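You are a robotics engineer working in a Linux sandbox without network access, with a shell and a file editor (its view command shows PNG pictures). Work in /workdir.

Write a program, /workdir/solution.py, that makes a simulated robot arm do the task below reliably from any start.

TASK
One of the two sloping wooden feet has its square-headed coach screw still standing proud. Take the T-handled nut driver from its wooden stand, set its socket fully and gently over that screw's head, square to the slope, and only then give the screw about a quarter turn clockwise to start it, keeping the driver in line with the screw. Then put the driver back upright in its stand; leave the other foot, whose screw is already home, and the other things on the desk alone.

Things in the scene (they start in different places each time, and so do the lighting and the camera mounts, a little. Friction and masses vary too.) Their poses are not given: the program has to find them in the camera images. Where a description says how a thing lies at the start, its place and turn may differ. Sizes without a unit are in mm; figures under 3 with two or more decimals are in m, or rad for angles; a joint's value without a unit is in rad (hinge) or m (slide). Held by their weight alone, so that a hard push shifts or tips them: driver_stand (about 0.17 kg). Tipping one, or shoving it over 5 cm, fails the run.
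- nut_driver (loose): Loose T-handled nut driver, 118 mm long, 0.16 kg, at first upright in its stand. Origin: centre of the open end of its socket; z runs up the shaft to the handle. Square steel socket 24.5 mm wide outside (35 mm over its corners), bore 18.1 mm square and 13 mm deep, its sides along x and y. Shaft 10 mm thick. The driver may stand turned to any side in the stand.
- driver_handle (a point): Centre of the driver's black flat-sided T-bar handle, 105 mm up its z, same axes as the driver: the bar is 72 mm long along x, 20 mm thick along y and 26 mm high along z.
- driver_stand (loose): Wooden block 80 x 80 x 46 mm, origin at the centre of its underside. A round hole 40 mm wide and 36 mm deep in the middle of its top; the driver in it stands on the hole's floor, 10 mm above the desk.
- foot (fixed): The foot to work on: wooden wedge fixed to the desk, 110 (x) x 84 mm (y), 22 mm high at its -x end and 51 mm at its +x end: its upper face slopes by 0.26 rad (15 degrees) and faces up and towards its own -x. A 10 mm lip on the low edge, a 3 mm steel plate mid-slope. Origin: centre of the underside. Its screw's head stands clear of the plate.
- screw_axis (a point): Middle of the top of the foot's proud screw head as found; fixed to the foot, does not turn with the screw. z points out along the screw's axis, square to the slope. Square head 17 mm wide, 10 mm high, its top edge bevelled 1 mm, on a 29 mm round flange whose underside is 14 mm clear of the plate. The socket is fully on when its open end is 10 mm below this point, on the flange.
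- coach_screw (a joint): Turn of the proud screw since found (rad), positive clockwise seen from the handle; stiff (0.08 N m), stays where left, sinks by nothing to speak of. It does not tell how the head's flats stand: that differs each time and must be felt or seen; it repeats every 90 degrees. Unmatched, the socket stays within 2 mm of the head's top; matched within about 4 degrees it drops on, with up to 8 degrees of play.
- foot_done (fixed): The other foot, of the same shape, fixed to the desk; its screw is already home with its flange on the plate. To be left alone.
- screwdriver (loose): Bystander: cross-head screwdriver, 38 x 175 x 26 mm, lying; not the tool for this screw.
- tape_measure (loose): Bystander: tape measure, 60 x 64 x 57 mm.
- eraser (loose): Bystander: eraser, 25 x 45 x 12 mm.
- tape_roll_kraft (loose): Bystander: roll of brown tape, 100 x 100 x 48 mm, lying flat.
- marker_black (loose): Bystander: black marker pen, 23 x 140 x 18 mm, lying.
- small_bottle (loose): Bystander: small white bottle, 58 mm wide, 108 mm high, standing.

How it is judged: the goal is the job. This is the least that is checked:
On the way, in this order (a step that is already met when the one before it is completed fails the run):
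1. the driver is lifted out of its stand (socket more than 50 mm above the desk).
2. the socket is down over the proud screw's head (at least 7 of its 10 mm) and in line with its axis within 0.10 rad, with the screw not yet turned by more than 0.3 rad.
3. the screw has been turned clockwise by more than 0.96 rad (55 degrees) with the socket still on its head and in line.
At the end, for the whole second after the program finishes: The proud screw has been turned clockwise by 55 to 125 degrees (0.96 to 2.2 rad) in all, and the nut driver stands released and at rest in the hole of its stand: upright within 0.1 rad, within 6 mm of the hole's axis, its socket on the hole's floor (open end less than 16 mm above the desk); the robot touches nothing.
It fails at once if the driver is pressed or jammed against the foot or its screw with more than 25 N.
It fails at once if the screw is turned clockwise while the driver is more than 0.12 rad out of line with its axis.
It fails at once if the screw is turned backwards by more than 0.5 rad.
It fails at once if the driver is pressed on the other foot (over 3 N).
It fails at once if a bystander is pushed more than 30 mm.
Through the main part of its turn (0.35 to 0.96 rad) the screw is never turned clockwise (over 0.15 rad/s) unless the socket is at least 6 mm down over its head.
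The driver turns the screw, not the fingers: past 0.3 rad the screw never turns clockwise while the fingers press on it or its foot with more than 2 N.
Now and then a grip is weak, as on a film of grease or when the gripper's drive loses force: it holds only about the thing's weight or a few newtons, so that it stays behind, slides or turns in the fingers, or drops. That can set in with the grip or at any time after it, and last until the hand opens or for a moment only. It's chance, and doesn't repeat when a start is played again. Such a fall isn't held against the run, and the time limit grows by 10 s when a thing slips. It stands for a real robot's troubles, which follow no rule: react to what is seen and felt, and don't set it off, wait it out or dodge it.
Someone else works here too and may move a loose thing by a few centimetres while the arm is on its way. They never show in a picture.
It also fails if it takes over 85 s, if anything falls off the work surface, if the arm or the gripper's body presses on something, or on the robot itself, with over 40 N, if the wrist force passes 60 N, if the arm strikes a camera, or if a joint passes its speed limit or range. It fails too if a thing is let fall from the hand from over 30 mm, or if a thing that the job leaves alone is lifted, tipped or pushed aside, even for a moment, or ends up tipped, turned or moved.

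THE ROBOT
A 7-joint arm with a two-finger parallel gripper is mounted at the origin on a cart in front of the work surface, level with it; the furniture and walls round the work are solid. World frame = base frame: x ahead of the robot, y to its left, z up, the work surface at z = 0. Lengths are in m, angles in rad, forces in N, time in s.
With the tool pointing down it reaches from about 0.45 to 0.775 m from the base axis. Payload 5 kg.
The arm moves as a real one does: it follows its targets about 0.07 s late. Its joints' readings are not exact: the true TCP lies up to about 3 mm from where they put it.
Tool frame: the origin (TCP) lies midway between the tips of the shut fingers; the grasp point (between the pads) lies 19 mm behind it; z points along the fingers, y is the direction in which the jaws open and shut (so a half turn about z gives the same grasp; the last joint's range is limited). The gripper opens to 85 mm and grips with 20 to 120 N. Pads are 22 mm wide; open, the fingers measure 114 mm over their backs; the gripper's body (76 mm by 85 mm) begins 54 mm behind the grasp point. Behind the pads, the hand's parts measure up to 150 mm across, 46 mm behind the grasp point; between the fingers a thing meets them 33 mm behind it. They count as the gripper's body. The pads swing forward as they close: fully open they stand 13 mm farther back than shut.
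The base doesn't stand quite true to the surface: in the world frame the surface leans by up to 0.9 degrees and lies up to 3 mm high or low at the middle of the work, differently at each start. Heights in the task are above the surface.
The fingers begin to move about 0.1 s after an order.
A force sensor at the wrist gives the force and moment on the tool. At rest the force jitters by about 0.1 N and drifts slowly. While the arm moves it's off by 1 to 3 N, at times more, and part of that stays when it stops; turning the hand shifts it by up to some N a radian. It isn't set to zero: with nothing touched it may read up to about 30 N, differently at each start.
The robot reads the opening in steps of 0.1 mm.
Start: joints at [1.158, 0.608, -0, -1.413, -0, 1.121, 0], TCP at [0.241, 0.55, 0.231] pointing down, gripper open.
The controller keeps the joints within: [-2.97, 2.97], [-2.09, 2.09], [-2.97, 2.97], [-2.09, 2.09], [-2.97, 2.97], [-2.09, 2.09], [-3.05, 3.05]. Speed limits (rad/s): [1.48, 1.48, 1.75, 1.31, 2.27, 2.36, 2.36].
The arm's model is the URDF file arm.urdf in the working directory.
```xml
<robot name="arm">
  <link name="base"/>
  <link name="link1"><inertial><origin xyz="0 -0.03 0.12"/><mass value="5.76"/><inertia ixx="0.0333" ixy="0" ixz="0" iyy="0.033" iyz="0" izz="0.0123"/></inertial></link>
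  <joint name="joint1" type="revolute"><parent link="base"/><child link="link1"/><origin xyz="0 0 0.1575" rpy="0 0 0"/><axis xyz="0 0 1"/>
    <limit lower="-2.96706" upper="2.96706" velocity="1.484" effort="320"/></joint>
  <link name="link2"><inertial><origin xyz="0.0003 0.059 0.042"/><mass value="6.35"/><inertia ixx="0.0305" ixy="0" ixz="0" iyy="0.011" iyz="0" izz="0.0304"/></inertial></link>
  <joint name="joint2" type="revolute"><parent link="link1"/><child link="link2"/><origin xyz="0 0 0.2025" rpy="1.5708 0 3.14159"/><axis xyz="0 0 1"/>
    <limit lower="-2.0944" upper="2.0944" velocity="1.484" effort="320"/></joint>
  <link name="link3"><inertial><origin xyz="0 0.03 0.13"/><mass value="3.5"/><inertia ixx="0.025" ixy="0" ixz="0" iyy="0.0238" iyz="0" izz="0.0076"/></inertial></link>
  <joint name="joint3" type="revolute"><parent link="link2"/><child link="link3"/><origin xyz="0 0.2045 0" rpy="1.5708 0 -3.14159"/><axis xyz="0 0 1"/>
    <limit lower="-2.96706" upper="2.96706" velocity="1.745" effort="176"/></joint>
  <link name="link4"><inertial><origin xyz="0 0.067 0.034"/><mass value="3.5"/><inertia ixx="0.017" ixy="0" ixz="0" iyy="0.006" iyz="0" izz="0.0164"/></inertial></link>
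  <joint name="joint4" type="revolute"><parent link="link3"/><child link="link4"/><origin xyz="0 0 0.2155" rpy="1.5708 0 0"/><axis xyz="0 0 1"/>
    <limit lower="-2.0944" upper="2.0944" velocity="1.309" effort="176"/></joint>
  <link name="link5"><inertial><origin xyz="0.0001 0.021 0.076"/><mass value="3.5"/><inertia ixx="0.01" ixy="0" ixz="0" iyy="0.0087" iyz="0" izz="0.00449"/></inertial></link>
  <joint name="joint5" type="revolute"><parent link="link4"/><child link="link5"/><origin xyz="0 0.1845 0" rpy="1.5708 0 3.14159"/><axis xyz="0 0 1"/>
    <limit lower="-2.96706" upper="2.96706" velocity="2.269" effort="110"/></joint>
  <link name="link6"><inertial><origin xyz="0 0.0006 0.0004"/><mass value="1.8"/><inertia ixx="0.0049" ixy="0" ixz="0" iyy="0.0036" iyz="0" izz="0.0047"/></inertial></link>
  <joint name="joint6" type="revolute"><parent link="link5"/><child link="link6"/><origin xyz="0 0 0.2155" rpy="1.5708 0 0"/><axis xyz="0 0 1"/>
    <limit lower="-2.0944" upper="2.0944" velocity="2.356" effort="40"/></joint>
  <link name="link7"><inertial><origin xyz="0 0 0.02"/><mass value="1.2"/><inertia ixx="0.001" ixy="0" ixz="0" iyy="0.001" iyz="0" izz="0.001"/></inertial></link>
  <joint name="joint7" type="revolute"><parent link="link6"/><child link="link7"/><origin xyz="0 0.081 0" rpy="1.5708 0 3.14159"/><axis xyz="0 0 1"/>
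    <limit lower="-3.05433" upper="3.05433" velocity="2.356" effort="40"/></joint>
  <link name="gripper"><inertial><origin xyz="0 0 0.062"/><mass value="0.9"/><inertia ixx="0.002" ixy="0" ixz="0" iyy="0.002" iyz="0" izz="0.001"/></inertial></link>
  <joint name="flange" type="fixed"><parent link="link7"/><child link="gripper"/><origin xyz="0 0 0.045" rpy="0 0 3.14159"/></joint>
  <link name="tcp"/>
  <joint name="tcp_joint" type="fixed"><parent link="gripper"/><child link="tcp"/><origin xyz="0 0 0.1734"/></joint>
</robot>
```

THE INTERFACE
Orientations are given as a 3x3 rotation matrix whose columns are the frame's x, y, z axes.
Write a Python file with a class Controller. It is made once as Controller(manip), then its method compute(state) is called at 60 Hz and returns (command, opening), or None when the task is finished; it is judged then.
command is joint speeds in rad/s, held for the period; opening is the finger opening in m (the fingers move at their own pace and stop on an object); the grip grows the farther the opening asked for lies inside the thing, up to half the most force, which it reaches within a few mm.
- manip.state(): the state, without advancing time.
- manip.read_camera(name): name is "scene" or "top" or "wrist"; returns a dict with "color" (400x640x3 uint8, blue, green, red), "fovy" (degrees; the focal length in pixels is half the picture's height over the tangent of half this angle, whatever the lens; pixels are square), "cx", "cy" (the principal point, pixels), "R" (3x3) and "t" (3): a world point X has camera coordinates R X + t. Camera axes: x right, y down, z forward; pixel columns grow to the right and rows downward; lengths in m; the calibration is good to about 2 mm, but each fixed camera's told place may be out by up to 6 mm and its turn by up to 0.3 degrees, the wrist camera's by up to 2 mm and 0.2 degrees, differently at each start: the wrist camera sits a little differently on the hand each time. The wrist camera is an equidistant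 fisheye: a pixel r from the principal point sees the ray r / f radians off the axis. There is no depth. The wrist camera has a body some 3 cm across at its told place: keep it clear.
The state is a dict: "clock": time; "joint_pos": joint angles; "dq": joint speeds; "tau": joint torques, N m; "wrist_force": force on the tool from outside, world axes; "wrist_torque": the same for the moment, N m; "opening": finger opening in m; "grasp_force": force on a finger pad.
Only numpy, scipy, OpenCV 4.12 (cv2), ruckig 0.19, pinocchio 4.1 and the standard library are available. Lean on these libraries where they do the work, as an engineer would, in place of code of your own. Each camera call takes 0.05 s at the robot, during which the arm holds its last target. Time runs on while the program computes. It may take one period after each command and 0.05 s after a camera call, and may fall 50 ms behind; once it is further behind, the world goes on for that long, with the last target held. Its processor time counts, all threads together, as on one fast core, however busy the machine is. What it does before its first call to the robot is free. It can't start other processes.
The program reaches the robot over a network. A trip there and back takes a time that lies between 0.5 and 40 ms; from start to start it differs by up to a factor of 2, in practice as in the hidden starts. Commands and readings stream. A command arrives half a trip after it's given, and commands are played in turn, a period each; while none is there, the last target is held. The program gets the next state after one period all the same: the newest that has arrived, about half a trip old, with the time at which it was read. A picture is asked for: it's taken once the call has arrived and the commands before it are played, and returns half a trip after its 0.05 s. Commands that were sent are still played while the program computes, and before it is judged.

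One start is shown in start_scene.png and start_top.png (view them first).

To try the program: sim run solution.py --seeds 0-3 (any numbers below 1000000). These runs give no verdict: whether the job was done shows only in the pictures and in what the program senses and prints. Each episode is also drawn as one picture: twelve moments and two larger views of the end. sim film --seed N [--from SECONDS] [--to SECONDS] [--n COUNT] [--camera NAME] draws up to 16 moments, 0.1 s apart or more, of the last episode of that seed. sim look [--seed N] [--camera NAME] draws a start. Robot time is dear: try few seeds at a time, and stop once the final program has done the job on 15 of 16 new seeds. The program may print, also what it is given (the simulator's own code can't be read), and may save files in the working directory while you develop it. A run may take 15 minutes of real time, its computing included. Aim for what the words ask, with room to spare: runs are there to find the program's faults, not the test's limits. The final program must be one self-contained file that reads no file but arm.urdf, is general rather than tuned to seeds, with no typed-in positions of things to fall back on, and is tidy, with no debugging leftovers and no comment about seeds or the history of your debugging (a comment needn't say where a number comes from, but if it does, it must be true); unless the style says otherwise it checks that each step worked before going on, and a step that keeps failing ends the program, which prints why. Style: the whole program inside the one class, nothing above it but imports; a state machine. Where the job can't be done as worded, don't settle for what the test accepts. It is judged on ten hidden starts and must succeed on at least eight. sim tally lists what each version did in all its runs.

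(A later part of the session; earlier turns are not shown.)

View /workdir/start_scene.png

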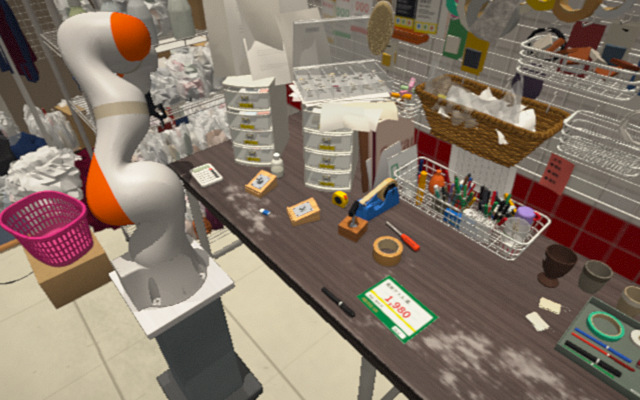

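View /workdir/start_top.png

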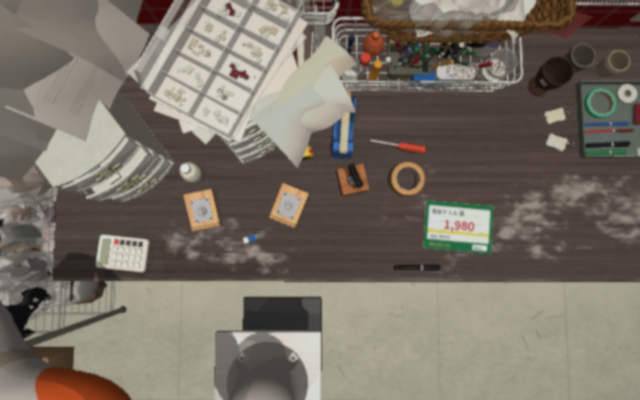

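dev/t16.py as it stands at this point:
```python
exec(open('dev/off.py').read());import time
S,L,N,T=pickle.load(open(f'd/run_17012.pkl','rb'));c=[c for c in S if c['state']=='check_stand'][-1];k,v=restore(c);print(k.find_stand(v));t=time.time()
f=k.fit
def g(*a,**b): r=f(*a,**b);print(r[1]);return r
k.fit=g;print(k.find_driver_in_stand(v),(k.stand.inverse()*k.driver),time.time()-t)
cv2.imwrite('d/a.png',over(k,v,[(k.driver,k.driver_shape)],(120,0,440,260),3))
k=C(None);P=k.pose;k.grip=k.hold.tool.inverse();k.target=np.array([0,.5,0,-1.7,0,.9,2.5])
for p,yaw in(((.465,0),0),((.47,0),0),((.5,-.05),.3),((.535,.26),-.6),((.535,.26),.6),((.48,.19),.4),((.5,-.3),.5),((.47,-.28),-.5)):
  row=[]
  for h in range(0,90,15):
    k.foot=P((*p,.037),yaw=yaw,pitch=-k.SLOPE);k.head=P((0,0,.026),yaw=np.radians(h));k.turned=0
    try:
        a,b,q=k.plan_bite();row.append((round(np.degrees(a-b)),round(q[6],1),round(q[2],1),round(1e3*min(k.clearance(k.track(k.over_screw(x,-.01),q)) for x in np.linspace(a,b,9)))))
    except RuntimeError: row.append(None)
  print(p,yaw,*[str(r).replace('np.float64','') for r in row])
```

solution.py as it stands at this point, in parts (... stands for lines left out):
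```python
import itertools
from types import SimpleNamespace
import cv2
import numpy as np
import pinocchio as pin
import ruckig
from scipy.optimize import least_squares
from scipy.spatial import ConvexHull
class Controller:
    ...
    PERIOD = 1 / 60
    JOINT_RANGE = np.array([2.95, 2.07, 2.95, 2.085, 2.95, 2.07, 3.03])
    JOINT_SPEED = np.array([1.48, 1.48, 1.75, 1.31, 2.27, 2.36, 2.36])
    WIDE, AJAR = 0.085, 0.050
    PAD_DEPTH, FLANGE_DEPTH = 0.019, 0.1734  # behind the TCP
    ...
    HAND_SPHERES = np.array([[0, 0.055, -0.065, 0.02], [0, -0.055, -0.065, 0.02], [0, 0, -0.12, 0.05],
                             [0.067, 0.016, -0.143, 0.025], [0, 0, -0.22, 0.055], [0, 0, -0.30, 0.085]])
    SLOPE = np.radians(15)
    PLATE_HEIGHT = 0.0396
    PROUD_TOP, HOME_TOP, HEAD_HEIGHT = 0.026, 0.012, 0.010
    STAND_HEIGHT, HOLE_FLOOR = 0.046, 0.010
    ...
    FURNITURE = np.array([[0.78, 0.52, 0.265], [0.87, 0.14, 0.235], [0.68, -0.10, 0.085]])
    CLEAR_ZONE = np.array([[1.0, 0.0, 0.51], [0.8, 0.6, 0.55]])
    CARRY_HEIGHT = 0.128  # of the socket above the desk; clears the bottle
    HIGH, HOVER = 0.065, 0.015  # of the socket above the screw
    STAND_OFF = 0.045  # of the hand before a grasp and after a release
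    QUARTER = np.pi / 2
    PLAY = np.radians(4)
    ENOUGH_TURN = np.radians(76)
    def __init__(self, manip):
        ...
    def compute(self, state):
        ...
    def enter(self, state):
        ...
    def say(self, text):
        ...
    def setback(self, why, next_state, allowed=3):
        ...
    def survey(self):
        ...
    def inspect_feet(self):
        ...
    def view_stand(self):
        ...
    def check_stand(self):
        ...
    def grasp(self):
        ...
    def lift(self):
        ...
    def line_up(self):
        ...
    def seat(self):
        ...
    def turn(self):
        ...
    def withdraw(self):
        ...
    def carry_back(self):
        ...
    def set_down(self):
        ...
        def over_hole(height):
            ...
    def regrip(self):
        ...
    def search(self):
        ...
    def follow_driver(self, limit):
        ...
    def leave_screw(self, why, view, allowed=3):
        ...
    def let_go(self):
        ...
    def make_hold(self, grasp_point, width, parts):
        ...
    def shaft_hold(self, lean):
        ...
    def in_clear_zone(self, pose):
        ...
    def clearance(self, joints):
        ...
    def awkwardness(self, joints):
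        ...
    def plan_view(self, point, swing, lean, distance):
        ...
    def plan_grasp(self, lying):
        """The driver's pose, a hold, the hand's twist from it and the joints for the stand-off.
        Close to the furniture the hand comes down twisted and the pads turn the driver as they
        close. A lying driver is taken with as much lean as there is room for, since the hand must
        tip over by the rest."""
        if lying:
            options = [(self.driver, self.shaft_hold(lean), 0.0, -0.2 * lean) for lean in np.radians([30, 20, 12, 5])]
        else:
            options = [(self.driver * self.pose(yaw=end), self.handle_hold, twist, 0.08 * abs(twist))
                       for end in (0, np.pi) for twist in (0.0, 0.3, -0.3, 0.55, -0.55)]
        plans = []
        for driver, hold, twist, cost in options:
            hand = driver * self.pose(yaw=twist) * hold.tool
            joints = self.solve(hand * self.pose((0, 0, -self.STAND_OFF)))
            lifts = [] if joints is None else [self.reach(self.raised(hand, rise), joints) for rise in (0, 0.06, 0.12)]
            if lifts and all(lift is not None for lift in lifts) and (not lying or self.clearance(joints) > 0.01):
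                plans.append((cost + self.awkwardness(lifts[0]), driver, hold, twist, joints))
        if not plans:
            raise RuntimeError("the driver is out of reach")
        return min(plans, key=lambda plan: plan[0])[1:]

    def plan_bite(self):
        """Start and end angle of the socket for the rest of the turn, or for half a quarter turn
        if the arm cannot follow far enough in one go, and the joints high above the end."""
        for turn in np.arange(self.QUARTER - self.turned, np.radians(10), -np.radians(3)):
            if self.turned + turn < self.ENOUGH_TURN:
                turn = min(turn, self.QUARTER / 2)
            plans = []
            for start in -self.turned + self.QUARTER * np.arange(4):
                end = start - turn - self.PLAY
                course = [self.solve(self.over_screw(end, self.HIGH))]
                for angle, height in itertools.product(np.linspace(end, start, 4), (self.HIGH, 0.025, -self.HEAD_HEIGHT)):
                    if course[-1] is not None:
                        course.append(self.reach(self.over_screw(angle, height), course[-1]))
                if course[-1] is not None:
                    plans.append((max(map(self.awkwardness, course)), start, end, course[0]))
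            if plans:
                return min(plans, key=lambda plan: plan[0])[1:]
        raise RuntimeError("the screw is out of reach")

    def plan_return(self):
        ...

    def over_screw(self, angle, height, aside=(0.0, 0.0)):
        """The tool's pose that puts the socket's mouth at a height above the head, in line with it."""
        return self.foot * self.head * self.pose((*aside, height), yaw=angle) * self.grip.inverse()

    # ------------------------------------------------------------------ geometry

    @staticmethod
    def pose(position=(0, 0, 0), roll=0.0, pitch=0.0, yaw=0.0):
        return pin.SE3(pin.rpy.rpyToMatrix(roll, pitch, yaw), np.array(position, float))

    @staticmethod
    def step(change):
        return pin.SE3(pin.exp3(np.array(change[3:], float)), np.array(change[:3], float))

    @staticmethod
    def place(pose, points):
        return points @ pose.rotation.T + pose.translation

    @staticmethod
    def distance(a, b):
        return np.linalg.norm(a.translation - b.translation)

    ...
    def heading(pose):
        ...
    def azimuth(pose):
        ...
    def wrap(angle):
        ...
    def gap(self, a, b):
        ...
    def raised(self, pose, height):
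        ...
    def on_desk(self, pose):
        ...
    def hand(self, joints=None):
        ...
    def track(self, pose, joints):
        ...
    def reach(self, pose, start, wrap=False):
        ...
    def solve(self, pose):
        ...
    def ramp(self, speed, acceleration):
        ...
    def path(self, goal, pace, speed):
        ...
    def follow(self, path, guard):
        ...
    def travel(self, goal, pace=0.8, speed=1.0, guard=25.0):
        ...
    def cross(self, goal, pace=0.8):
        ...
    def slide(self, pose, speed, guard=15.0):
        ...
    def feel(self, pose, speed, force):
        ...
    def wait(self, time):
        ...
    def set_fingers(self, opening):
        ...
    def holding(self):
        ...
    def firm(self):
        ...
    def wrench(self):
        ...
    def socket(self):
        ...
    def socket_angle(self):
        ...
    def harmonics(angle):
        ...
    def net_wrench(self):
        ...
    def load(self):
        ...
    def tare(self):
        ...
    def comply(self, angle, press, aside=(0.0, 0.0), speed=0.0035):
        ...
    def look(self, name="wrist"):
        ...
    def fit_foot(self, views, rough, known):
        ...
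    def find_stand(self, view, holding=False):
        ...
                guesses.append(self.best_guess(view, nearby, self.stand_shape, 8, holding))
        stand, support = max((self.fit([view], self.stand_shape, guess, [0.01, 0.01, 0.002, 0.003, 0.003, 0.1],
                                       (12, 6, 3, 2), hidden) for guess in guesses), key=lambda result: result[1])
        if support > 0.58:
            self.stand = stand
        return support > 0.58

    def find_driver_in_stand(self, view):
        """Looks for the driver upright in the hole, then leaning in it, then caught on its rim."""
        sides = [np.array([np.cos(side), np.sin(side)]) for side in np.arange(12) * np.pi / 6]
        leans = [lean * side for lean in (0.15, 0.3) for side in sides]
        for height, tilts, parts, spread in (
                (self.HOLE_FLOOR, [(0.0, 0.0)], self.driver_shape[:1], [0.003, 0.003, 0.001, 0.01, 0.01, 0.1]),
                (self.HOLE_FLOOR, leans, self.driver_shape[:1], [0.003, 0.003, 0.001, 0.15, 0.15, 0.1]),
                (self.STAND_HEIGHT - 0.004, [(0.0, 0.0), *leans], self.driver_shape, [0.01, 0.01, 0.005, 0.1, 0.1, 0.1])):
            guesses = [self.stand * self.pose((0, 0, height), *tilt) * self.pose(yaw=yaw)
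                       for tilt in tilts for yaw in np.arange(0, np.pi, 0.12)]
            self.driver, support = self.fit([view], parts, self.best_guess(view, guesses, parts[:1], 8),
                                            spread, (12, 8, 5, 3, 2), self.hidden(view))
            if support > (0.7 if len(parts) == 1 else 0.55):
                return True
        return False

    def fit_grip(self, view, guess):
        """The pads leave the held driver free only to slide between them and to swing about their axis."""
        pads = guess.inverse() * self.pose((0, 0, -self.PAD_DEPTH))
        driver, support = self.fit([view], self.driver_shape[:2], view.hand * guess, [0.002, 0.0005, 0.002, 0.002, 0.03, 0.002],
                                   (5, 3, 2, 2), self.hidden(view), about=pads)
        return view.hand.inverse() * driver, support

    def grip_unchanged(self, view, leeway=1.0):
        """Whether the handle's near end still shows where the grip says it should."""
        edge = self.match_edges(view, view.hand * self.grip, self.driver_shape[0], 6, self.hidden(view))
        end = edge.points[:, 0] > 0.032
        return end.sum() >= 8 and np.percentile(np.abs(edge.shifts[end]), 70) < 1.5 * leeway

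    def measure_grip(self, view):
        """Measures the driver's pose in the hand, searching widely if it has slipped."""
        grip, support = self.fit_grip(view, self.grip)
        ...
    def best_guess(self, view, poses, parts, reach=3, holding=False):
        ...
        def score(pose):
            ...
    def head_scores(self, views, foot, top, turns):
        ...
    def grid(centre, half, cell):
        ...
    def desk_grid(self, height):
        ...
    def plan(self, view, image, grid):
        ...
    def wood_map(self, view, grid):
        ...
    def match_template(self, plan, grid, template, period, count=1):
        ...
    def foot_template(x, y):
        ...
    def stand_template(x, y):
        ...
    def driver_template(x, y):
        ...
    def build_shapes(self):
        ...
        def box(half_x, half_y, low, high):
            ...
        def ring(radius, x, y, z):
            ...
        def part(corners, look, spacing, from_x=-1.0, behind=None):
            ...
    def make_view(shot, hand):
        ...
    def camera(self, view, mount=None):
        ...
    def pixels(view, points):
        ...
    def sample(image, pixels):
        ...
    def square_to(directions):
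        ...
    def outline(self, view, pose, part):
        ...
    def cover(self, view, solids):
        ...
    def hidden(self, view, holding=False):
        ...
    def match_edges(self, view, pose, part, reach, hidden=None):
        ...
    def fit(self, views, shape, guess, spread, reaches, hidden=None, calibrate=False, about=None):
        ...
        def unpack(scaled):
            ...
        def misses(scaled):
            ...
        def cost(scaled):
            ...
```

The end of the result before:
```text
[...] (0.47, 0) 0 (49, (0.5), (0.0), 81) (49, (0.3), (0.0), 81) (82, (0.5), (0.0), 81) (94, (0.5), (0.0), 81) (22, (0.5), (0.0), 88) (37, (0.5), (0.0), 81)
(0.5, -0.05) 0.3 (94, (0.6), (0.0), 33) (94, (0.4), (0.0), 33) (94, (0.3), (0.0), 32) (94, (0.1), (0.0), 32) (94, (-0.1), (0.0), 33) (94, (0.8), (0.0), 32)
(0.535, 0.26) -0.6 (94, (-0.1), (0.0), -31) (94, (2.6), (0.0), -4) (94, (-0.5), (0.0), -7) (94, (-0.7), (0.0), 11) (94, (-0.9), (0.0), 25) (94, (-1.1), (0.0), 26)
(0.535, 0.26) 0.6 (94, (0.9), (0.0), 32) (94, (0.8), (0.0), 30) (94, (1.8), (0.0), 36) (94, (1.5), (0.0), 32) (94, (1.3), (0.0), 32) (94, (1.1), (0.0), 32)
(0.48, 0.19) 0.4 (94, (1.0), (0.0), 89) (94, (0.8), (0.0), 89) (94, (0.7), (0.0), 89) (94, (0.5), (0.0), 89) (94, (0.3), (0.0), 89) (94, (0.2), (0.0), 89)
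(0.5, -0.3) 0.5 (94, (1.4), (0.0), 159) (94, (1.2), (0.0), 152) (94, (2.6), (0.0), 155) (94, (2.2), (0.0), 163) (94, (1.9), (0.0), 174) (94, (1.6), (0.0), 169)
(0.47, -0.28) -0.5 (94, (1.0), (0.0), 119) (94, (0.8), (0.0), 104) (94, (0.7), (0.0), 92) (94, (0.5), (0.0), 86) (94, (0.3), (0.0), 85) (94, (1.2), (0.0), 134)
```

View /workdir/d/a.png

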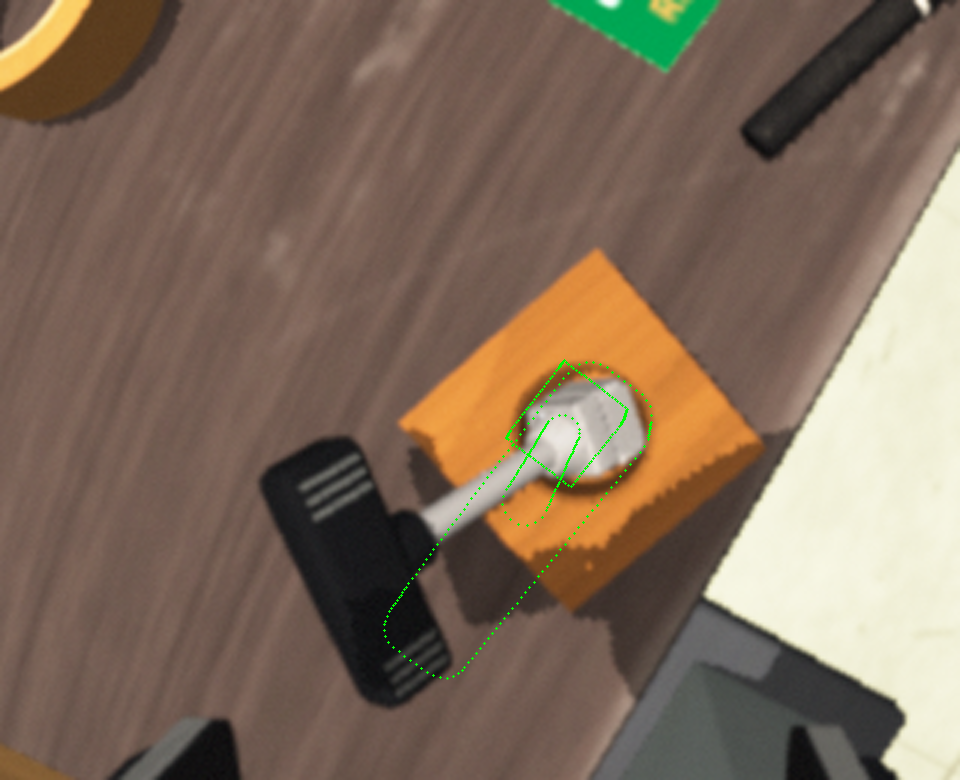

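```bash
cd /workdir; python - <<'E'
s=open('solution.py').read()
def rep(a,b):
    global s
    assert s.count(a)>=1,a
    s=s.replace(a,b)
rep('''        leans = [lean * side for lean in (0.15, 0.3) for side in sides]
        for height, tilts, parts, spread in (
                (self.HOLE_FLOOR, [(0.0, 0.0)], self''','''        for height, leans, parts, spread in (
                (self.HOLE_FLOOR, [0.0], self''')
rep("(self.HOLE_FLOOR, leans, self","(self.HOLE_FLOOR, [0.15, 0.3], self")
rep("(self.STAND_HEIGHT - 0.004, [(0.0, 0.0), *leans], self","(self.STAND_HEIGHT - 0.01, [0.0, 0.2, 0.4, 0.6], self")
rep("            guesses = [self.stand * self.pose((0, 0, height), *tilt)","            tilts = [lean * side for lean in leans for side in (sides if lean else sides[:1])]\n            guesses = [self.stand * self.pose((0, 0, height), *tilt)")
rep('''if the arm cannot follow far enough in one go, and the joints high above the end."""
''','''if the arm lacks reach or room for it in one go, and the joints high above the end."""
        plans = []
''')
rep("            plans = []\n            for start in","            shortfall = 0.12 * (self.QUARTER - self.turned - turn)\n            for start in")
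rep("plans.append((max(map(self.awkwardness, course)), start","plans.append((shortfall + max(map(self.awkwardness, course)), start")
rep('''            if plans:
                return min(plans, key=lambda plan: plan[0])[1:]
        raise RuntimeError("the screw is out of reach")
''','''            if any(plan[0] < shortfall + 0.06 for plan in plans):
                break
        if not plans:
            raise RuntimeError("the screw is out of reach")
        return min(plans, key=lambda plan: plan[0])[1:]
''')
open('solution.py','w').write(s)
E
python dev/t16.py; sed -n 1,520p solution.py; awk 'length>125{print FILENAME": "FNR": "length}' solution.py
```

```text
True
0.17266187050359713
0.2753623188405797
0.427536231884058
False   R =
 -0.858177  -0.494496   0.137865
  0.480223  -0.868215   -0.12485
  0.181434 -0.0409378   0.982551
  p = -0.00140078 -0.00486637   0.0365102
 0.9124364852905273
(0.465, 0) 0 (49, (0.5), (0.0), 85) (49, (0.3), (0.0), 85) (49, (0.2), (0.0), 85) (94, (0.5), (0.0), 86) (19, (0.5), (0.0), 93) (34, (0.5), (0.0), 86)
(0.47, 0) 0 (49, (0.5), (0.0), 81) (49, (0.3), (0.0), 81) (82, (0.5), (0.0), 81) (94, (0.5), (0.0), 81) (22, (0.5), (0.0), 88) (37, (0.5), (0.0), 81)
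(0.5, -0.05) 0.3 (94, (0.6), (0.0), 33) (94, (0.4), (0.0), 33) (94, (0.3), (0.0), 32) (94, (0.1), (0.0), 32) (94, (-0.1), (0.0), 33) (94, (0.8), (0.0), 32)
(0.535, 0.26) -0.6 (88, (2.9), (0.0), 13) (94, (2.6), (0.0), -4) (91, (-0.5), (0.0), -3) (94, (-0.7), (0.0), 11) (94, (-0.9), (0.0), 25) (94, (-1.1), (0.0), 26)
(0.535, 0.26) 0.6 (94, (0.9), (0.0), 32) (94, (0.8), (0.0), 30) (94, (1.8), (0.0), 36) (94, (1.5), (0.0), 32) (94, (1.3), (0.0), 32) (94, (1.1), (0.0), 32)
(0.48, 0.19) 0.4 (94, (1.0), (0.0), 89) (94, (0.8), (0.0), 89) (94, (0.7), (0.0), 89) (94, (0.5), (0.0), 89) (94, (0.3), (0.0), 89) (94, (0.2), (0.0), 89)
(0.5, -0.3) 0.5 (94, (1.4), (0.0), 159) (94, (1.2), (0.0), 152) (94, (2.6), (0.0), 155) (94, (2.2), (0.0), 163) (94, (1.9), (0.0), 174) (94, (1.6), (0.0), 169)
(0.47, -0.28) -0.5 (94, (1.0), (0.0), 119) (94, (0.8), (0.0), 104) (94, (0.7), (0.0), 92) (94, (0.5), (0.0), 86) (94, (0.3), (0.0), 85) (94, (1.2), (0.0), 134)
import itertools
from types import SimpleNamespace

import cv2
import numpy as np
import pinocchio as pin
import ruckig
from scipy.optimize import least_squares
from scipy.spatial import ConvexHull


class Controller:
    """Starts the proud coach screw with the T-handled nut driver and puts the driver back.

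    A state machine: each state is a generator that yields one joint target per control period
    and returns the name of the next state. Without trouble the order is

        survey, inspect_feet, view_stand, check_stand, grasp, lift, line_up, seat, turn,
        withdraw, carry_back, set_down, check_stand

    A driver that slips is gripped anew in the stand, or on the screw (regrip). One that has fallen
    is looked for (search), taken by its shaft and stood in the stand again.

    Frames: `foot` lies on top of the plate with z along the screw, `head` is the top of the screw
    in it with x square to a flat as found, and `grip` is the driver's pose in the tool frame.
    """

    PERIOD = 1 / 60
    JOINT_RANGE = np.array([2.95, 2.07, 2.95, 2.085, 2.95, 2.07, 3.03])
    JOINT_SPEED = np.array([1.48, 1.48, 1.75, 1.31, 2.27, 2.36, 2.36])
    WIDE, AJAR = 0.085, 0.050
    PAD_DEPTH, FLANGE_DEPTH = 0.019, 0.1734  # behind the TCP
    # Spheres (x, y, z, radius) in the tool frame round the finger links, body, camera and wrist.
    HAND_SPHERES = np.array([[0, 0.055, -0.065, 0.02], [0, -0.055, -0.065, 0.02], [0, 0, -0.12, 0.05],
                             [0.067, 0.016, -0.143, 0.025], [0, 0, -0.22, 0.055], [0, 0, -0.30, 0.085]])

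    SLOPE = np.radians(15)
    PLATE_HEIGHT = 0.0396
    PROUD_TOP, HOME_TOP, HEAD_HEIGHT = 0.026, 0.012, 0.010
    STAND_HEIGHT, HOLE_FLOOR = 0.046, 0.010

    # The fixed furniture at the back of the desk, as upright cylinders (x, y, radius): two drawer
    # towers and the papers that overhang one. The hand swings round only in the clear zone before
    # them, where a x + b y < c for each row (a, b, c).
    FURNITURE = np.array([[0.78, 0.52, 0.265], [0.87, 0.14, 0.235], [0.68, -0.10, 0.085]])
    CLEAR_ZONE = np.array([[1.0, 0.0, 0.51], [0.8, 0.6, 0.55]])
    CARRY_HEIGHT = 0.128  # of the socket above the desk; clears the bottle
    HIGH, HOVER = 0.065, 0.015  # of the socket above the screw
    STAND_OFF = 0.045  # of the hand before a grasp and after a release

    QUARTER = np.pi / 2
    PLAY = np.radians(4)
    ENOUGH_TURN = np.radians(76)

    def __init__(self, manip):
        cv2.setNumThreads(1)
        self.manip = manip
        self.arm = pin.buildModelFromUrdf("arm.urdf")
        self.arm_data = self.arm.createData()
        self.tcp = self.arm.getFrameId("tcp")
        self.build_shapes()

        # The hand leans along the handle, towards its camera. That shows the socket to the camera
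        # and keeps the wrist far enough from the shoulder over a foot that stands near the base.
        self.handle_hold = self.make_hold(self.pose((0, 0, 0.105), pitch=np.radians(15)), 0.020, self.driver_shape[:1])
        self.hold = self.handle_hold

        self.sensed = self.target = self.parked = self.first_view = None
        self.opening = self.WIDE
        self.mount = np.zeros(6)  # correction of the wrist camera's told pose
        self.feet = []
        self.foot = self.head = self.stand = self.driver = self.grip = None
        self.turned = 0.0
        self.angle = self.end_angle = self.offset = None  # of the socket, in the head's frame
        self.sensor_zero = None
        self.setbacks = {}

        self.states = {state.__name__: state for state in (
            self.survey, self.inspect_feet, self.view_stand, self.check_stand, self.grasp, self.lift,
            self.line_up, self.seat, self.turn, self.withdraw, self.carry_back, self.set_down,
            self.regrip, self.search)}
        self.state = "survey"
        self.running = self.survey()

    def compute(self, state):
        self.sensed = state
        if self.target is None:
            self.target = self.parked = np.array(state["joint_pos"])
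        while self.state in self.states:
            try:
                goal = np.clip(next(self.running), -self.JOINT_RANGE, self.JOINT_RANGE)
            except StopIteration as end:
                self.enter(end.value)
            except RuntimeError as fault:
                self.enter(self.setback(str(fault), "failed", allowed=0))
            else:
                speed = (goal - self.target) / self.PERIOD
                speed /= max(1.0, np.max(np.abs(speed) / (0.85 * self.JOINT_SPEED)))
                self.target = self.target + speed * self.PERIOD
                return speed, self.opening
        return None

    def enter(self, state):
        self.state = state
        self.say(f"-> {state}")
        if state in self.states:
            self.running = self.states[state]()

    def say(self, text):
        print(f"{self.sensed['clock']:5.1f} s  {text}")

    def setback(self, why, next_state, allowed=3):
        """Names the state to go on with after a failed check, or ends the job if it keeps failing."""
        self.setbacks[why] = self.setbacks.get(why, 0) + 1
        if self.setbacks[why] > allowed:
            self.say(f"giving up: {why}")
            return "failed"
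        self.say(why)
        return next_state

    # ------------------------------------------------------------------ states

    def survey(self):
        """Rough places of the feet and the stand, from the overhead camera."""
        self.first_view = yield from self.look("top")
        wood, grid = self.wood_map(self.first_view, self.desk_grid(self.PLATE_HEIGHT))
        feet = self.match_template(wood, grid, self.foot_template, np.pi, count=2)
        for foot, _ in feet:
            wood[np.linalg.norm(grid - foot.translation, axis=2) < 0.07] = 0
        (stand, score), = self.match_template(wood, grid, self.stand_template, self.QUARTER)
        if min(score, feet[1][1]) < 0.3:
            return self.setback("the overhead camera does not show two feet and a stand", "survey")
        self.stand = self.raised(stand, -self.PLATE_HEIGHT)
        self.feet = sorted((foot for foot, _ in feet), key=lambda foot: self.distance(foot, self.hand()))
        return "inspect_feet"

    def inspect_feet(self):
        """Finds the proud screw and how its flats stand, and calibrates the wrist camera's mount."""
        turns = np.radians(np.arange(0, 90, 0.5))
        for rough in self.feet:
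            views, foot = [], None
            first_side = 1 if self.target[6] < 0.1 else -1
            for side in (first_side, 0, -first_side):
                yield from self.travel(self.plan_view(rough.translation, 1.3 * side, 0.2 * abs(side), 0.25))
                views.append((yield from self.look()))
                foot, support = self.fit_foot(views, rough, foot)
                proud, home = (self.head_scores(views, foot, top, turns) for top in (self.PROUD_TOP, self.HOME_TOP))
                if support > 0.7 and home.max() > max(proud.max(), 0) + 0.3:
                    break
            if support > 0.7 and proud.max() > max(home.max(), 0) + 0.1:
                self.foot, self.head = foot, self.pose((0, 0, self.PROUD_TOP), yaw=turns[proud.argmax()])
                self.say(f"proud screw at {(foot * self.head).translation.round(3)}")
                return "view_stand"
        return self.setback("no foot shows a proud screw", "inspect_feet", allowed=1)

    def view_stand(self):
        """Moves the empty hand to where its camera looks down on the stand."""
        self.opening = self.WIDE
        top = self.raised(self.stand, self.STAND_HEIGHT)
        swing = np.copysign(0.3, self.target[6])  # reverses the last joint, so a second try sees something new
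        yield from self.cross(self.plan_view(top.translation, swing, 0.0, 0.29))
        return "check_stand"

    def check_stand(self):
        """Measures the stand and the driver in it, and decides whether the job is done."""
        view = yield from self.look()
        if not self.find_stand(view):
            return self.setback("the stand is not where it was", "view_stand")
        if not self.find_driver_in_stand(view):
            return self.setback("the driver is not in its stand", "search")
        in_stand = self.stand.inverse() * self.driver
        upright = (in_stand.rotation[2, 2] > np.cos(0.07)
                   and np.linalg.norm(in_stand.translation - [0, 0, self.HOLE_FLOOR]) < 0.0055)
        if self.turned >= self.ENOUGH_TURN:
            if upright:
                self.say(f"screw turned by {np.degrees(self.turned):.0f} degrees, driver upright in its stand")
                return "done"
            return self.setback("the driver leans in its stand", "grasp")
        return "grasp"

    def grasp(self):
        """Comes down on the driver, checking on the way that it has not been moved, and grips it."""
        lying = self.driver.rotation[2, 2] < 0.5
        look_again = "search" if lying else "view_stand"
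        self.driver, self.hold, twist, joints = self.plan_grasp(lying)
        self.opening = self.AJAR + 0.02 * abs(twist)
        yield from self.cross(joints)
        if not (yield from self.follow_driver(0.008)):
            return self.setback("the driver has been moved", look_again)
        if (yield from self.feel(self.driver * self.pose(yaw=twist) * self.hold.tool, 0.06, 6.0)):
            yield from self.let_go()
            return self.setback("the fingers touched something on the way down", look_again)
        self.grip = self.hold.tool.inverse()
        if not (yield from self.follow_driver(0.004)):
            yield from self.let_go()
            return self.setback("the driver has been moved", look_again)
        yield from self.set_fingers(0.0)
        if not self.firm():
            yield from self.let_go()
            return self.setback("the grip did not take", look_again)
        return "carry_back" if lying else "lift"

    def lift(self):
        """Draws the driver out of the stand, checking that it comes along while it is still in the hole."""
        start = self.hand()
        yield from self.slide(self.raised(start, 0.018), 0.06)
        view = yield from self.look()
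        if not (self.firm() and self.grip_unchanged(view, leeway=2.0)):
            if self.holding():
                yield from self.feel(start, 0.008, 1.5)
            yield from self.let_go()
            return self.setback("the driver slipped as it was lifted", "check_stand")
        yield from self.slide(self.raised(start, self.CARRY_HEIGHT - self.HOLE_FLOOR), 0.2)
        view = yield from self.look()
        if not self.holding():
            return self.setback("the driver fell", "view_stand")
        self.measure_grip(view)
        shift, tilt = self.gap(self.grip, self.hold.tool.inverse())
        if not self.firm() or shift > 0.005 or tilt > 0.06:
            return self.setback("the driver slipped", "carry_back")
        return "carry_back" if self.turned >= self.ENOUGH_TURN else "line_up"

    def line_up(self):
        """Rehearses the turn backwards high above the screw, to learn how the force sensor's zero
        shifts with it, then brings the socket close and measures the foot once more."""
        self.angle, self.end_angle, joints = self.plan_bite()
        arc = self.angle - self.end_angle
        yield from self.cross(joints, pace=0.6)
        yield from self.wait(0.2)
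        angles, wrenches = [], []
        for share in self.ramp(1.0 / arc, 3.0 / arc):
            yield self.track(self.over_screw(self.end_angle + share * arc, self.HIGH), self.target)
            angles.append(self.socket_angle())
            wrenches.append(self.wrench())
        self.sensor_zero = np.linalg.lstsq(self.harmonics(np.array(angles)).T, np.array(wrenches), rcond=None)[0]
        for height in (self.HIGH, self.HOVER):
            yield from self.slide(self.over_screw(self.angle, height), 0.08)
            view = yield from self.look()
            if not (self.firm() and self.grip_unchanged(view)):
                return (yield from self.leave_screw("the driver slipped", view))
        foot, support = self.fit([view], self.foot_shape, self.foot, [0.002, 0.002, 0.0005, 0.001, 0.001, 0.002],
                                 (5, 3, 2), self.hidden(view, holding=True))
        if support < 0.6:
            return (yield from self.leave_screw("the foot is not where it was measured", view))
        self.foot = foot
        self.offset = np.array([0.0, 0.0, 0.003])
        yield from self.slide(self.over_screw(self.angle, self.offset[2]), 0.025)
        yield from self.tare()
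        return "seat"

    def seat(self):
        """Lowers the socket under force control. While it is caught on the head, it is worked
        round in a growing spiral and rocked about its axis."""
        caught, pressed, rock, aside = 0.0, 0, 0.0, np.zeros(2)
        for _ in range(round(13 / self.PERIOD)):
            load = yield from self.comply(self.angle + rock, 4.0, aside)
            depth = -self.offset[2]
            pressed = pressed + 1 if load[2] > 3.0 and depth > 0.008 else 0
            if pressed > 12 or depth > 0.014 or caught > 6.0 or not self.holding():
                break
            if depth < 0.008 and load[2] > 2.0 and np.hypot(*load[:2]) < 3.5:
                caught += self.PERIOD
                aside = 0.0004 * caught * np.array([np.cos(5 * caught), np.sin(5 * caught)])
                rock = min(0.07 * caught, 0.16) * np.sin(3.1 * caught)
        self.head = self.head * self.pose(yaw=rock)
< truncated lines 284-286 >
...holding():
            return self.setback("the driver fell", "search")
        if not (self.firm() and self.grip_unchanged(view)):
            self.measure_grip(view)
            if self.socket().translation[2] < -0.005:
                return self.setback("the driver slipped on the screw", "regrip")
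            return (yield from self.leave_screw("the driver slipped", view))
        if pressed <= 12:
            return (yield from self.leave_screw("the socket did not go on", view, allowed=1))
        self.say(f"socket on, {1000 * depth:.1f} mm deep")
        return "turn"

    def turn(self):
        """Turns the screw, leaning lightly on it and giving way to side forces, then eases back
        to the middle of the play."""
        start, seated, torques, steady = self.angle, self.offset.copy(), [], True
        arc = start - self.end_angle
        for share in self.ramp(0.6 / arc, 2.0 / arc):
            self.angle = start - share * arc
            load = yield from self.comply(self.angle, 2.5)
            torques.append(load[5])
            steady = self.firm() and np.abs(self.offset - seated).max() < 0.002 and np.linalg.norm(load[:3]) < 12
            if not steady:
                break
        far_end, ease = self.angle, min(self.PLAY, start - self.angle)
        for share in self.ramp(3.0, 20.0):
            self.angle = far_end + share * ease
            yield from self.comply(self.angle, 2.5)
        if steady and np.median(torques) < 0.025:
            return self.setback("the screw did not resist, so it was not turned", "withdraw", allowed=1)
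        self.turned += start - self.angle
        self.say(f"turned {np.degrees(self.turned):.0f} degrees against {np.median(torques):.2f} N m")
        return "withdraw" if steady else self.setback("the driver slipped on the screw", "regrip")

    def withdraw(self):
        """Draws the socket off, checking half way that the driver comes along."""
        for height in (-0.005, 0.002):
            for _ in range(round(3 / self.PERIOD)):
                yield from self.comply(self.angle, -8.0, speed=0.012)
                if self.offset[2] > height:
                    break
            else:
                raise RuntimeError("the socket is stuck on the screw")
            if height < 0:
                view = yield from self.look()
                if not (self.firm() and self.grip_unchanged(view)):
                    return self.setback("the driver slipped on the screw", "regrip")
        yield from self.slide(self.over_screw(self.angle, self.HIGH), 0.15)
        view = yield from self.look()
        if not self.holding():
            return self.setback("the driver fell", "search")
        if not (self.firm() and self.grip_unchanged(view)):
            return (yield from self.leave_screw("the driver slipped", view))
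        return "carry_back" if self.turned >= self.ENOUGH_TURN else "line_up"

    def carry_back(self):
        """Brings the driver upright over the stand, which may have been moved meanwhile."""
        if self.hold is not self.handle_hold:
            yield from self.slide(self.raised(self.hand(), max(0.0, 0.2 - self.hand().translation[2])), 0.2)
        yield from self.cross(self.plan_return(), pace=0.6)
        view = yield from self.look()
        if not self.holding():
            return self.setback("the driver fell", "search")
        if self.hold is self.handle_hold:
            self.measure_grip(view)
        before = self.stand
        if not self.find_stand(view, holding=True):
            return self.setback("the stand is not where it was", "carry_back")
        if self.distance(before, self.stand) > 0.015:
            return self.setback("the stand has been moved", "carry_back")
        return "set_down"

    def set_down(self):
        """Lowers the driver into the hole until the floor carries it, and lets go."""
        heading = self.heading(self.stand.inverse() * self.hand() * self.grip)

        def over_hole(height):
            return self.stand * self.pose((0, 0, height), yaw=heading) * self.grip.inverse()

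        yield from self.slide(over_hole(self.STAND_HEIGHT + 0.012), 0.15)
        view = yield from self.look()
        if not self.holding():
            return self.setback("the driver fell", "view_stand")
        if self.hold is self.handle_hold and not self.grip_unchanged(view):
            self.measure_grip(view)
        before = self.stand
        if not self.find_stand(view, holding=True) or self.distance(before, self.stand) > 0.008:
            yield from self.slide(self.raised(self.hand(), 0.05), 0.15)
            return self.setback("the stand has been moved", "carry_back")
        yield from self.slide(over_hole(self.STAND_HEIGHT + 0.004), 0.04)
        for height, speed in ((self.STAND_HEIGHT - 0.004, 0.01), (self.HOLE_FLOOR + 0.005, 0.03)):
            if (yield from self.feel(over_hole(height), speed, 3.5)):
                yield from self.slide(over_hole(self.STAND_HEIGHT + 0.03), 0.05, guard=40.0)
                return self.setback("the socket caught on the stand", "carry_back")
        if not (yield from self.feel(over_hole(self.HOLE_FLOOR - 0.006), 0.0035, 1.0)):
            self.say("the floor of the hole was not felt")
        yield from self.let_go()
        return "check_stand" if self.hold is self.handle_hold else "view_stand"

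    def regrip(self):
        """Grips the driver anew while its socket sits on the screw, and sets it in line again.
        The fingers open only briefly, because the driver starts to tip on the slope."""
        self.opening = self.hold.width + 0.014
        for _ in range(30):
            yield self.target
            if self.sensed["opening"] > self.hold.width + 0.002:
                break
        yield from self.set_fingers(0.0)
        view = yield from self.look()
        if not self.holding():
            yield from self.let_go()
            return self.setback("the driver fell", "search")
        seated = self.foot * self.head * self.pose((*self.offset[:2], -self.HEAD_HEIGHT), yaw=self.angle)
        leaning = [seated * self.pose((0, 0, 0.012 * abs(pitch)), pitch=pitch) for pitch in np.arange(-0.3, 0.3, 0.005)]
        self.grip = view.hand.inverse() * self.best_guess(view, leaning, self.hold.parts)
        if not (self.firm() and self.grip_unchanged(view, leeway=2.0)):
            return self.setback("the new grip on the screw did not take", "regrip", allowed=1)
        self.offset = self.socket().translation + [0, 0, 0.001]
        yield from self.slide(self.over_screw(self.angle, self.offset[2], self.offset[:2]), 0.02)
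        return "seat" if self.turned < self.ENOUGH_TURN and self.angle - self.end_angle > 3 * self.PLAY else "withdraw"

    def search(self):
        """Finds a fallen driver by what has changed in the overhead picture, then measures it from near."""
        self.opening = self.WIDE
        yield from self.cross(self.parked)
        view = yield from self.look("top")
        grid = self.desk_grid(0.015)
        before, now = (self.plan(seen, seen.looks["dark"][0], grid) for seen in (self.first_view, view))
        change = np.clip((np.abs(now - before - np.median(now - before)) - 0.03) / 0.08, 0, 1)
        was_black = cv2.dilate((before > np.median(before) + 0.1).astype(np.uint8), np.ones((5, 5), np.uint8))
        change[was_black > 0] = 0  # where the handle used to be
        (rough, score), = self.match_template(change, grid, self.driver_template, 2 * np.pi)
        if score < 0.35:
            return self.setback("the driver does not show on the desk", "view_stand", allowed=1)
        yield from self.cross(self.plan_view(rough.translation, 0.0, 0.0, 0.29))
        view = yield from self.look()
        flat = self.on_desk(rough) * self.pose((-0.06, 0, 0.0122), roll=self.QUARTER) * self.pose(pitch=self.QUARTER)
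        guesses = [self.pose((x, y, 0)) * flat * self.pose(roll=0.02, pitch=turn)
                   for x in (-0.008, 0, 0.008) for y in (-0.008, 0, 0.008) for turn in (-0.12, 0, 0.12)]
        self.driver, support = self.fit([view], self.driver_shape, self.best_guess(view, guesses, self.driver_shape, 6),
                                        [0.008, 0.001, 0.008, 0.02, 0.1, 0.03], (12, 6, 3, 2), self.hidden(view))
        if support < 0.45:
            return self.setback("the fallen driver does not lie flat on the desk", "search", allowed=1)
        return "grasp"

    # ------------------------------------------------------------------ steps shared by states

    def follow_driver(self, limit):
        """Refines the pose of the driver before the open hand. False if it is no longer there."""
        view = yield from self.look()
        spread = [0.004, 0.004, 0.001, 0.004, 0.004, 0.04] if self.hold is self.handle_hold else [0.003, 0.001, 0.003, 0.01, 0.02, 0.01]
        driver, support = self.fit([view], self.hold.parts, self.driver, spread, (10, 5, 3, 2), self.hidden(view))
        if support < 0.45 or self.distance(driver, self.driver) > limit:
            return False
        self.driver = driver
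        return True

    def leave_screw(self, why, view, allowed=3):
        """Lifts clear of the screw after a failed check, to start again from the stand."""
        if not self.holding():
            return self.setback("the driver fell", "search")
        if not self.grip_unchanged(view):
            self.measure_grip(view)
        rise = max(0.0, self.HIGH - self.socket().translation[2])
        yield from self.slide(self.pose(rise * self.foot.rotation[:, 2]) * self.hand(), 0.05)
        return self.setback(why, "carry_back", allowed)

    def let_go(self):
        yield from self.set_fingers(self.AJAR)
        yield from self.slide(self.hand() * self.pose((0, 0, -self.STAND_OFF)), 0.12)

    # ------------------------------------------------------------------ planning

    def make_hold(self, grasp_point, width, parts):
        """A way to hold the driver: the hand comes down the z axis of a frame at the grasp point."""
        tool = grasp_point * self.pose(roll=np.pi) * self.pose((0, 0, self.PAD_DEPTH))
        return SimpleNamespace(tool=tool, width=width, parts=parts)

    def shaft_hold(self, lean):
        """For a driver that lies with its y up: across the shaft, the hand leaning towards the
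        handle and the pads' lowest corner 3 mm above the desk."""
        tips = self.pose((0, 0.011 * np.sin(lean) - 0.008, 0.066), roll=lean - self.QUARTER) * self.pose(yaw=self.QUARTER)
        return self.make_hold(tips * self.pose((0, 0, self.PAD_DEPTH)), 0.008, self.driver_shape)

    def in_clear_zone(self, pose):
        """The pose drawn towards the base until it lies in the clear zone."""
        share = 1 / max(1.0, np.max(self.CLEAR_ZONE[:, :2] @ pose.translation[:2] / self.CLEAR_ZONE[:, 2]))
        return pin.SE3(pose.rotation, pose.translation * [share, share, 1])

    def clearance(self, joints):
        """The hand's horizontal distance from the furniture."""
        centres = self.place(self.hand(joints), self.HAND_SPHERES[:, :3])
        distances = np.linalg.norm(centres[:, None, :2] - self.FURNITURE[:, :2], axis=2)
        return np.min(distances - self.HAND_SPHERES[:, 3:] - self.FURNITURE[:, 2])

    def awkwardness(self, joints):
        """Grows as the hand nears the furniture, and a little with the way to go."""
        gap = self.clearance(joints)
        return 5 * max(0.0, -gap) + 0.5 * max(0.0, 0.03 - gap) + 0.008 * np.abs(joints - self.target).max()

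    def plan_view(self, point, swing, lean, distance):
        """Joints that aim the wrist camera at a point, the hand swung from outward and leaning."""
        azimuth = np.arctan2(point[1], point[0])
        attitude = self.pose(point, yaw=azimuth + swing) * self.pose(pitch=lean) * self.pose(roll=np.pi)
        hand = self.in_clear_zone(attitude * self.pose((-0.035, -0.008, 0.143 - distance)))
        for outward in np.arange(0, 0.16, 0.01):
            joints = self.solve(self.pose(outward * np.array([np.cos(azimuth), np.sin(azimuth), 0])) * hand)
            if joints is not None:
                return joints
        raise RuntimeError("a viewpoint is out of reach")

    def plan_grasp(self, lying):
        """The driver's pose, a hold, the hand's twist from it and the joints for the stand-off.
        Close to the furniture the hand comes down twisted and the pads turn the driver as they
        close. A lying driver is taken with as much lean as there is room for, since the hand must
        tip over by the rest."""
        if lying:
            options = [(self.driver, self.shaft_hold(lean), 0.0, -0.2 * lean) for lean in np.radians([30, 20, 12, 5])]
        else:
            options = [(self.driver * self.pose(yaw=end), self.handle_hold, twist, 0.08 * abs(twist))
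                       for end in (0, np.pi) for twist in (0.0, 0.3, -0.3, 0.55, -0.55)]
        plans = []
        for driver, hold, twist, cost in options:
            hand = driver * self.pose(yaw=twist) * hold.tool
            joints = self.solve(hand * self.pose((0, 0, -self.STAND_OFF)))
            lifts = [] if joints is None else [self.reach(self.raised(hand, rise), joints) for rise in (0, 0.06, 0.12)]
            if lifts and all(lift is not None for lift in lifts) and (not lying or self.clearance(joints) > 0.01):
                plans.append((cost + self.awkwardness(lifts[0]), driver, hold, twist, joints))
        if not plans:
            raise RuntimeError("the driver is out of reach")
        return min(plans, key=lambda plan: plan[0])[1:]

    def plan_bite(self):
        """Start and end angle of the socket for the rest of the turn, or for half a quarter turn
        if the arm lacks reach or room for it in one go, and the joints high above the end."""
        plans = []
        for turn in np.arange(self.QUARTER - self.turned, np.radians(10), -np.radians(3)):
            if self.turned + turn < self.ENOUGH_TURN:
                turn = min(turn, self.QUARTER / 2)
            shortfall = 0.12 * (self.QUARTER - self.turned - turn)
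            for start in -self.turned + self.QUARTER * np.arange(4):
                end = start - turn - self.PLAY
                course = [self.solve(self.over_screw(end, self.HIGH))]
                for angle, height in itertools.product(np.linspace(end, start, 4), (self.HIGH, 0.025, -self.HEAD_HEIGHT)):
                    if course[-1] is not None:
                        course.append(self.reach(self.over_screw(angle, height), course[-1]))
                if course[-1] is not None:
                    plans.append((shortfall + max(map(self.awkwardness, course)), start, end, course[0]))
            if any(plan[0] < shortfall + 0.06 for plan in plans):
                break
        if not plans:
            raise RuntimeError("the screw is out of reach")
        return min(plans, key=lambda plan: plan[0])[1:]
solution.py: 418: 136
solution.py: 642: 126
solution.py: 806: 128
solution.py: 943: 128
```

```bash
cd /workdir; python - <<'E'
s=open('solution.py').read()
def rep(a,b):
    global s
    assert s.count(a)>=1,a
    s=s.replace(a,b)
def between(a,b,new):
    global s
    i=s.index(a);j=s.index(b,i);s=s[:i]+new+s[j:]
between("    def find_driver_in_stand(","    def fit_grip(",'''    def find_driver_in_stand(self, view):
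        """Looks for the driver upright in the hole, then leaning in it or caught in its mouth."""
        handle, hidden = self.driver_shape[:1], self.hidden(view)
        guesses = [self.stand * self.pose((0, 0, self.HOLE_FLOOR), yaw=yaw) for yaw in np.arange(0, np.pi, 0.1)]
        self.driver, support = self.fit([view], handle, self.best_guess(view, guesses, handle, 8),
                                        [0.003, 0.003, 0.001, 0.01, 0.01, 0.1], (12, 6, 3, 2), hidden)
        if support <= 0.7:
            fits = [self.fit([view], handle, guess, [0.004, 0.004, 0.005, 0.1, 0.1, 0.1], (16, 10, 6, 3, 2), hidden)
                    for guess in self.leaning_guesses(view, hidden)]
            self.driver, support = max(fits, key=lambda result: result[1])
        return support > 0.7

    def leaning_guesses(self, view, hidden):
        """Poses that put the socket in the stand's hole and the handle on the sight line to a black bar."""
        grid = self.grid(self.raised(self.stand, 0.12).translation, (0.13, 0.13), 0.003)
        dark = self.plan(view, view.looks["dark"][0], grid)
        black = np.clip((dark - np.median(dark)) / 0.3, 0, 1) * (self.plan(view, hidden, grid) == 0)
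        eye = self.camera(view).inverse().translation
        for bar, _ in self.match_template(black, grid, self.handle_template, np.pi, count=2):
            sight = eye + np.outer(np.linspace(0.7, 1.2, 100), bar.translation - eye)
            for height in (self.HOLE_FLOOR, 0.025, 0.04):
                socket = self.stand.act(np.array([0, 0, height]))
                shaft = min(sight - socket, key=lambda way: abs(np.linalg.norm(way) - self.HANDLE_HEIGHT))
                lean = pin.Quaternion.FromTwoVectors(np.array([0.0, 0.0, 1.0]), shaft).matrix()
                yield pin.SE3(lean @ bar.rotation, socket)

''')
rep('''    @staticmethod
    def driver_template(''','''    @staticmethod
    def handle_template(x, y):
        outside = np.maximum(np.abs(x) - 0.036, y - 0.013)
        return np.select([outside < 0, outside < 0.004, outside < 0.014], [1.0, 0.0, -1.0])

    @staticmethod
    def driver_template(''')
rep("    STAND_HEIGHT, HOLE_FLOOR = 0.046, 0.010\n","    STAND_HEIGHT, HOLE_FLOOR = 0.046, 0.010\n    HANDLE_HEIGHT = 0.105\n")
rep("        self.handle_hold = self.make_hold(self.pose((0, 0, 0.105), pitch=np.radians(15)), 0.020, self.driver_shape[:1])",
"        leaning = self.pose((0, 0, self.HANDLE_HEIGHT), pitch=np.radians(15))\n        self.handle_hold = self.make_hold(leaning, 0.020, self.driver_shape[:1])")
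rep("(self.HOLE_FLOOR + 0.005, 0.03))","(self.HOLE_FLOOR + 0.004, 0.015))")
rep('''        spread = [0.004, 0.004, 0.001, 0.004, 0.004, 0.04] if self.hold is self.handle_hold else [0.003, 0.001, 0.003, 0.01, 0.02, 0.01]
''','''        standing = self.hold is self.handle_hold
        spread = [0.004, 0.004, 0.001, 0.004, 0.004, 0.04] if standing else [0.003, 0.001, 0.003, 0.01, 0.02, 0.01]
''')
open('solution.py','w').write(s)
E
python dev/t16.py | head -16; awk 'length>120{print FNR": "$0}' solution.py
```

View /workdir/d/a.png

```text
True
0.15827338129496402
0.986013986013986
0.9862068965517241
0.9790209790209791
0.0
0.05454545454545454
0.06557377049180328
True   R =
  0.36092 -0.652486  0.666333
 0.922192  0.356131 -0.150776
-0.138923  0.668904  0.730252
  p = -0.00483963  0.00125615   0.0182991
 0.12460112571716309
(0.465, 0) 0 (49, (0.5), (0.0), 85) (49, (0.3), (0.0), 85) (49, (0.2), (0.0), 85) (94, (0.5), (0.0), 86) (19, (0.5), (0.0), 93) (34, (0.5), (0.0), 86)
(0.47, 0) 0 (49, (0.5), (0.0), 81) (49, (0.3), (0.0), 81) (82, (0.5), (0.0), 81) (94, (0.5), (0.0), 81) (22, (0.5), (0.0), 88) (37, (0.5), (0.0), 81)
452:         tips = self.pose((0, 0.011 * np.sin(lean) - 0.008, 0.066), roll=lean - self.QUARTER) * self.pose(yaw=self.QUARTER)
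514:                 for angle, height in itertools.product(np.linspace(end, start, 4), (self.HIGH, 0.025, -self.HEAD_HEIGHT)):
645:         bent = np.clip(self.track(pin.SE3(middle.rotation, halfway), (start + goal) / 2), -self.JOINT_RANGE, self.JOINT_RANGE)
671:                 clear = self.raised(self.in_clear_zone(end), 0.17 - end.translation[2] if end.translation[2] < 0.13 else 0)
760:         return self.make_view(self.manip.read_camera(name), self.hand(self.sensed["joint_pos"]) if name == "wrist" else None)
770:         return max((self.fit(views, self.foot_shape, flat * self.pose(pitch=-self.SLOPE, yaw=yaw), spread, (12, 6, 3, 2))
819:         driver, support = self.fit([view], self.driver_shape[:2], view.hand * guess, [0.002, 0.0005, 0.002, 0.002, 0.03, 0.002],
961:         socket = part(np.r_[box(0.01225, 0.01225, 0.0, 0.013), box(0.0118, 0.0118, 0.013, 0.023)], "grey", 0.001, behind=handle)
```

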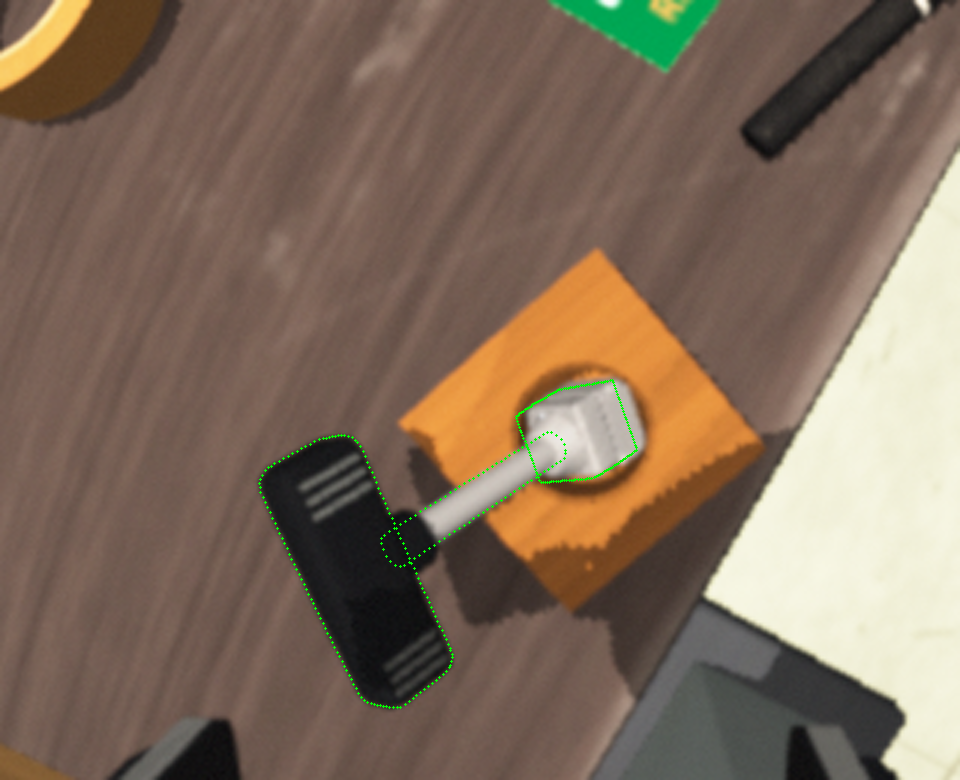

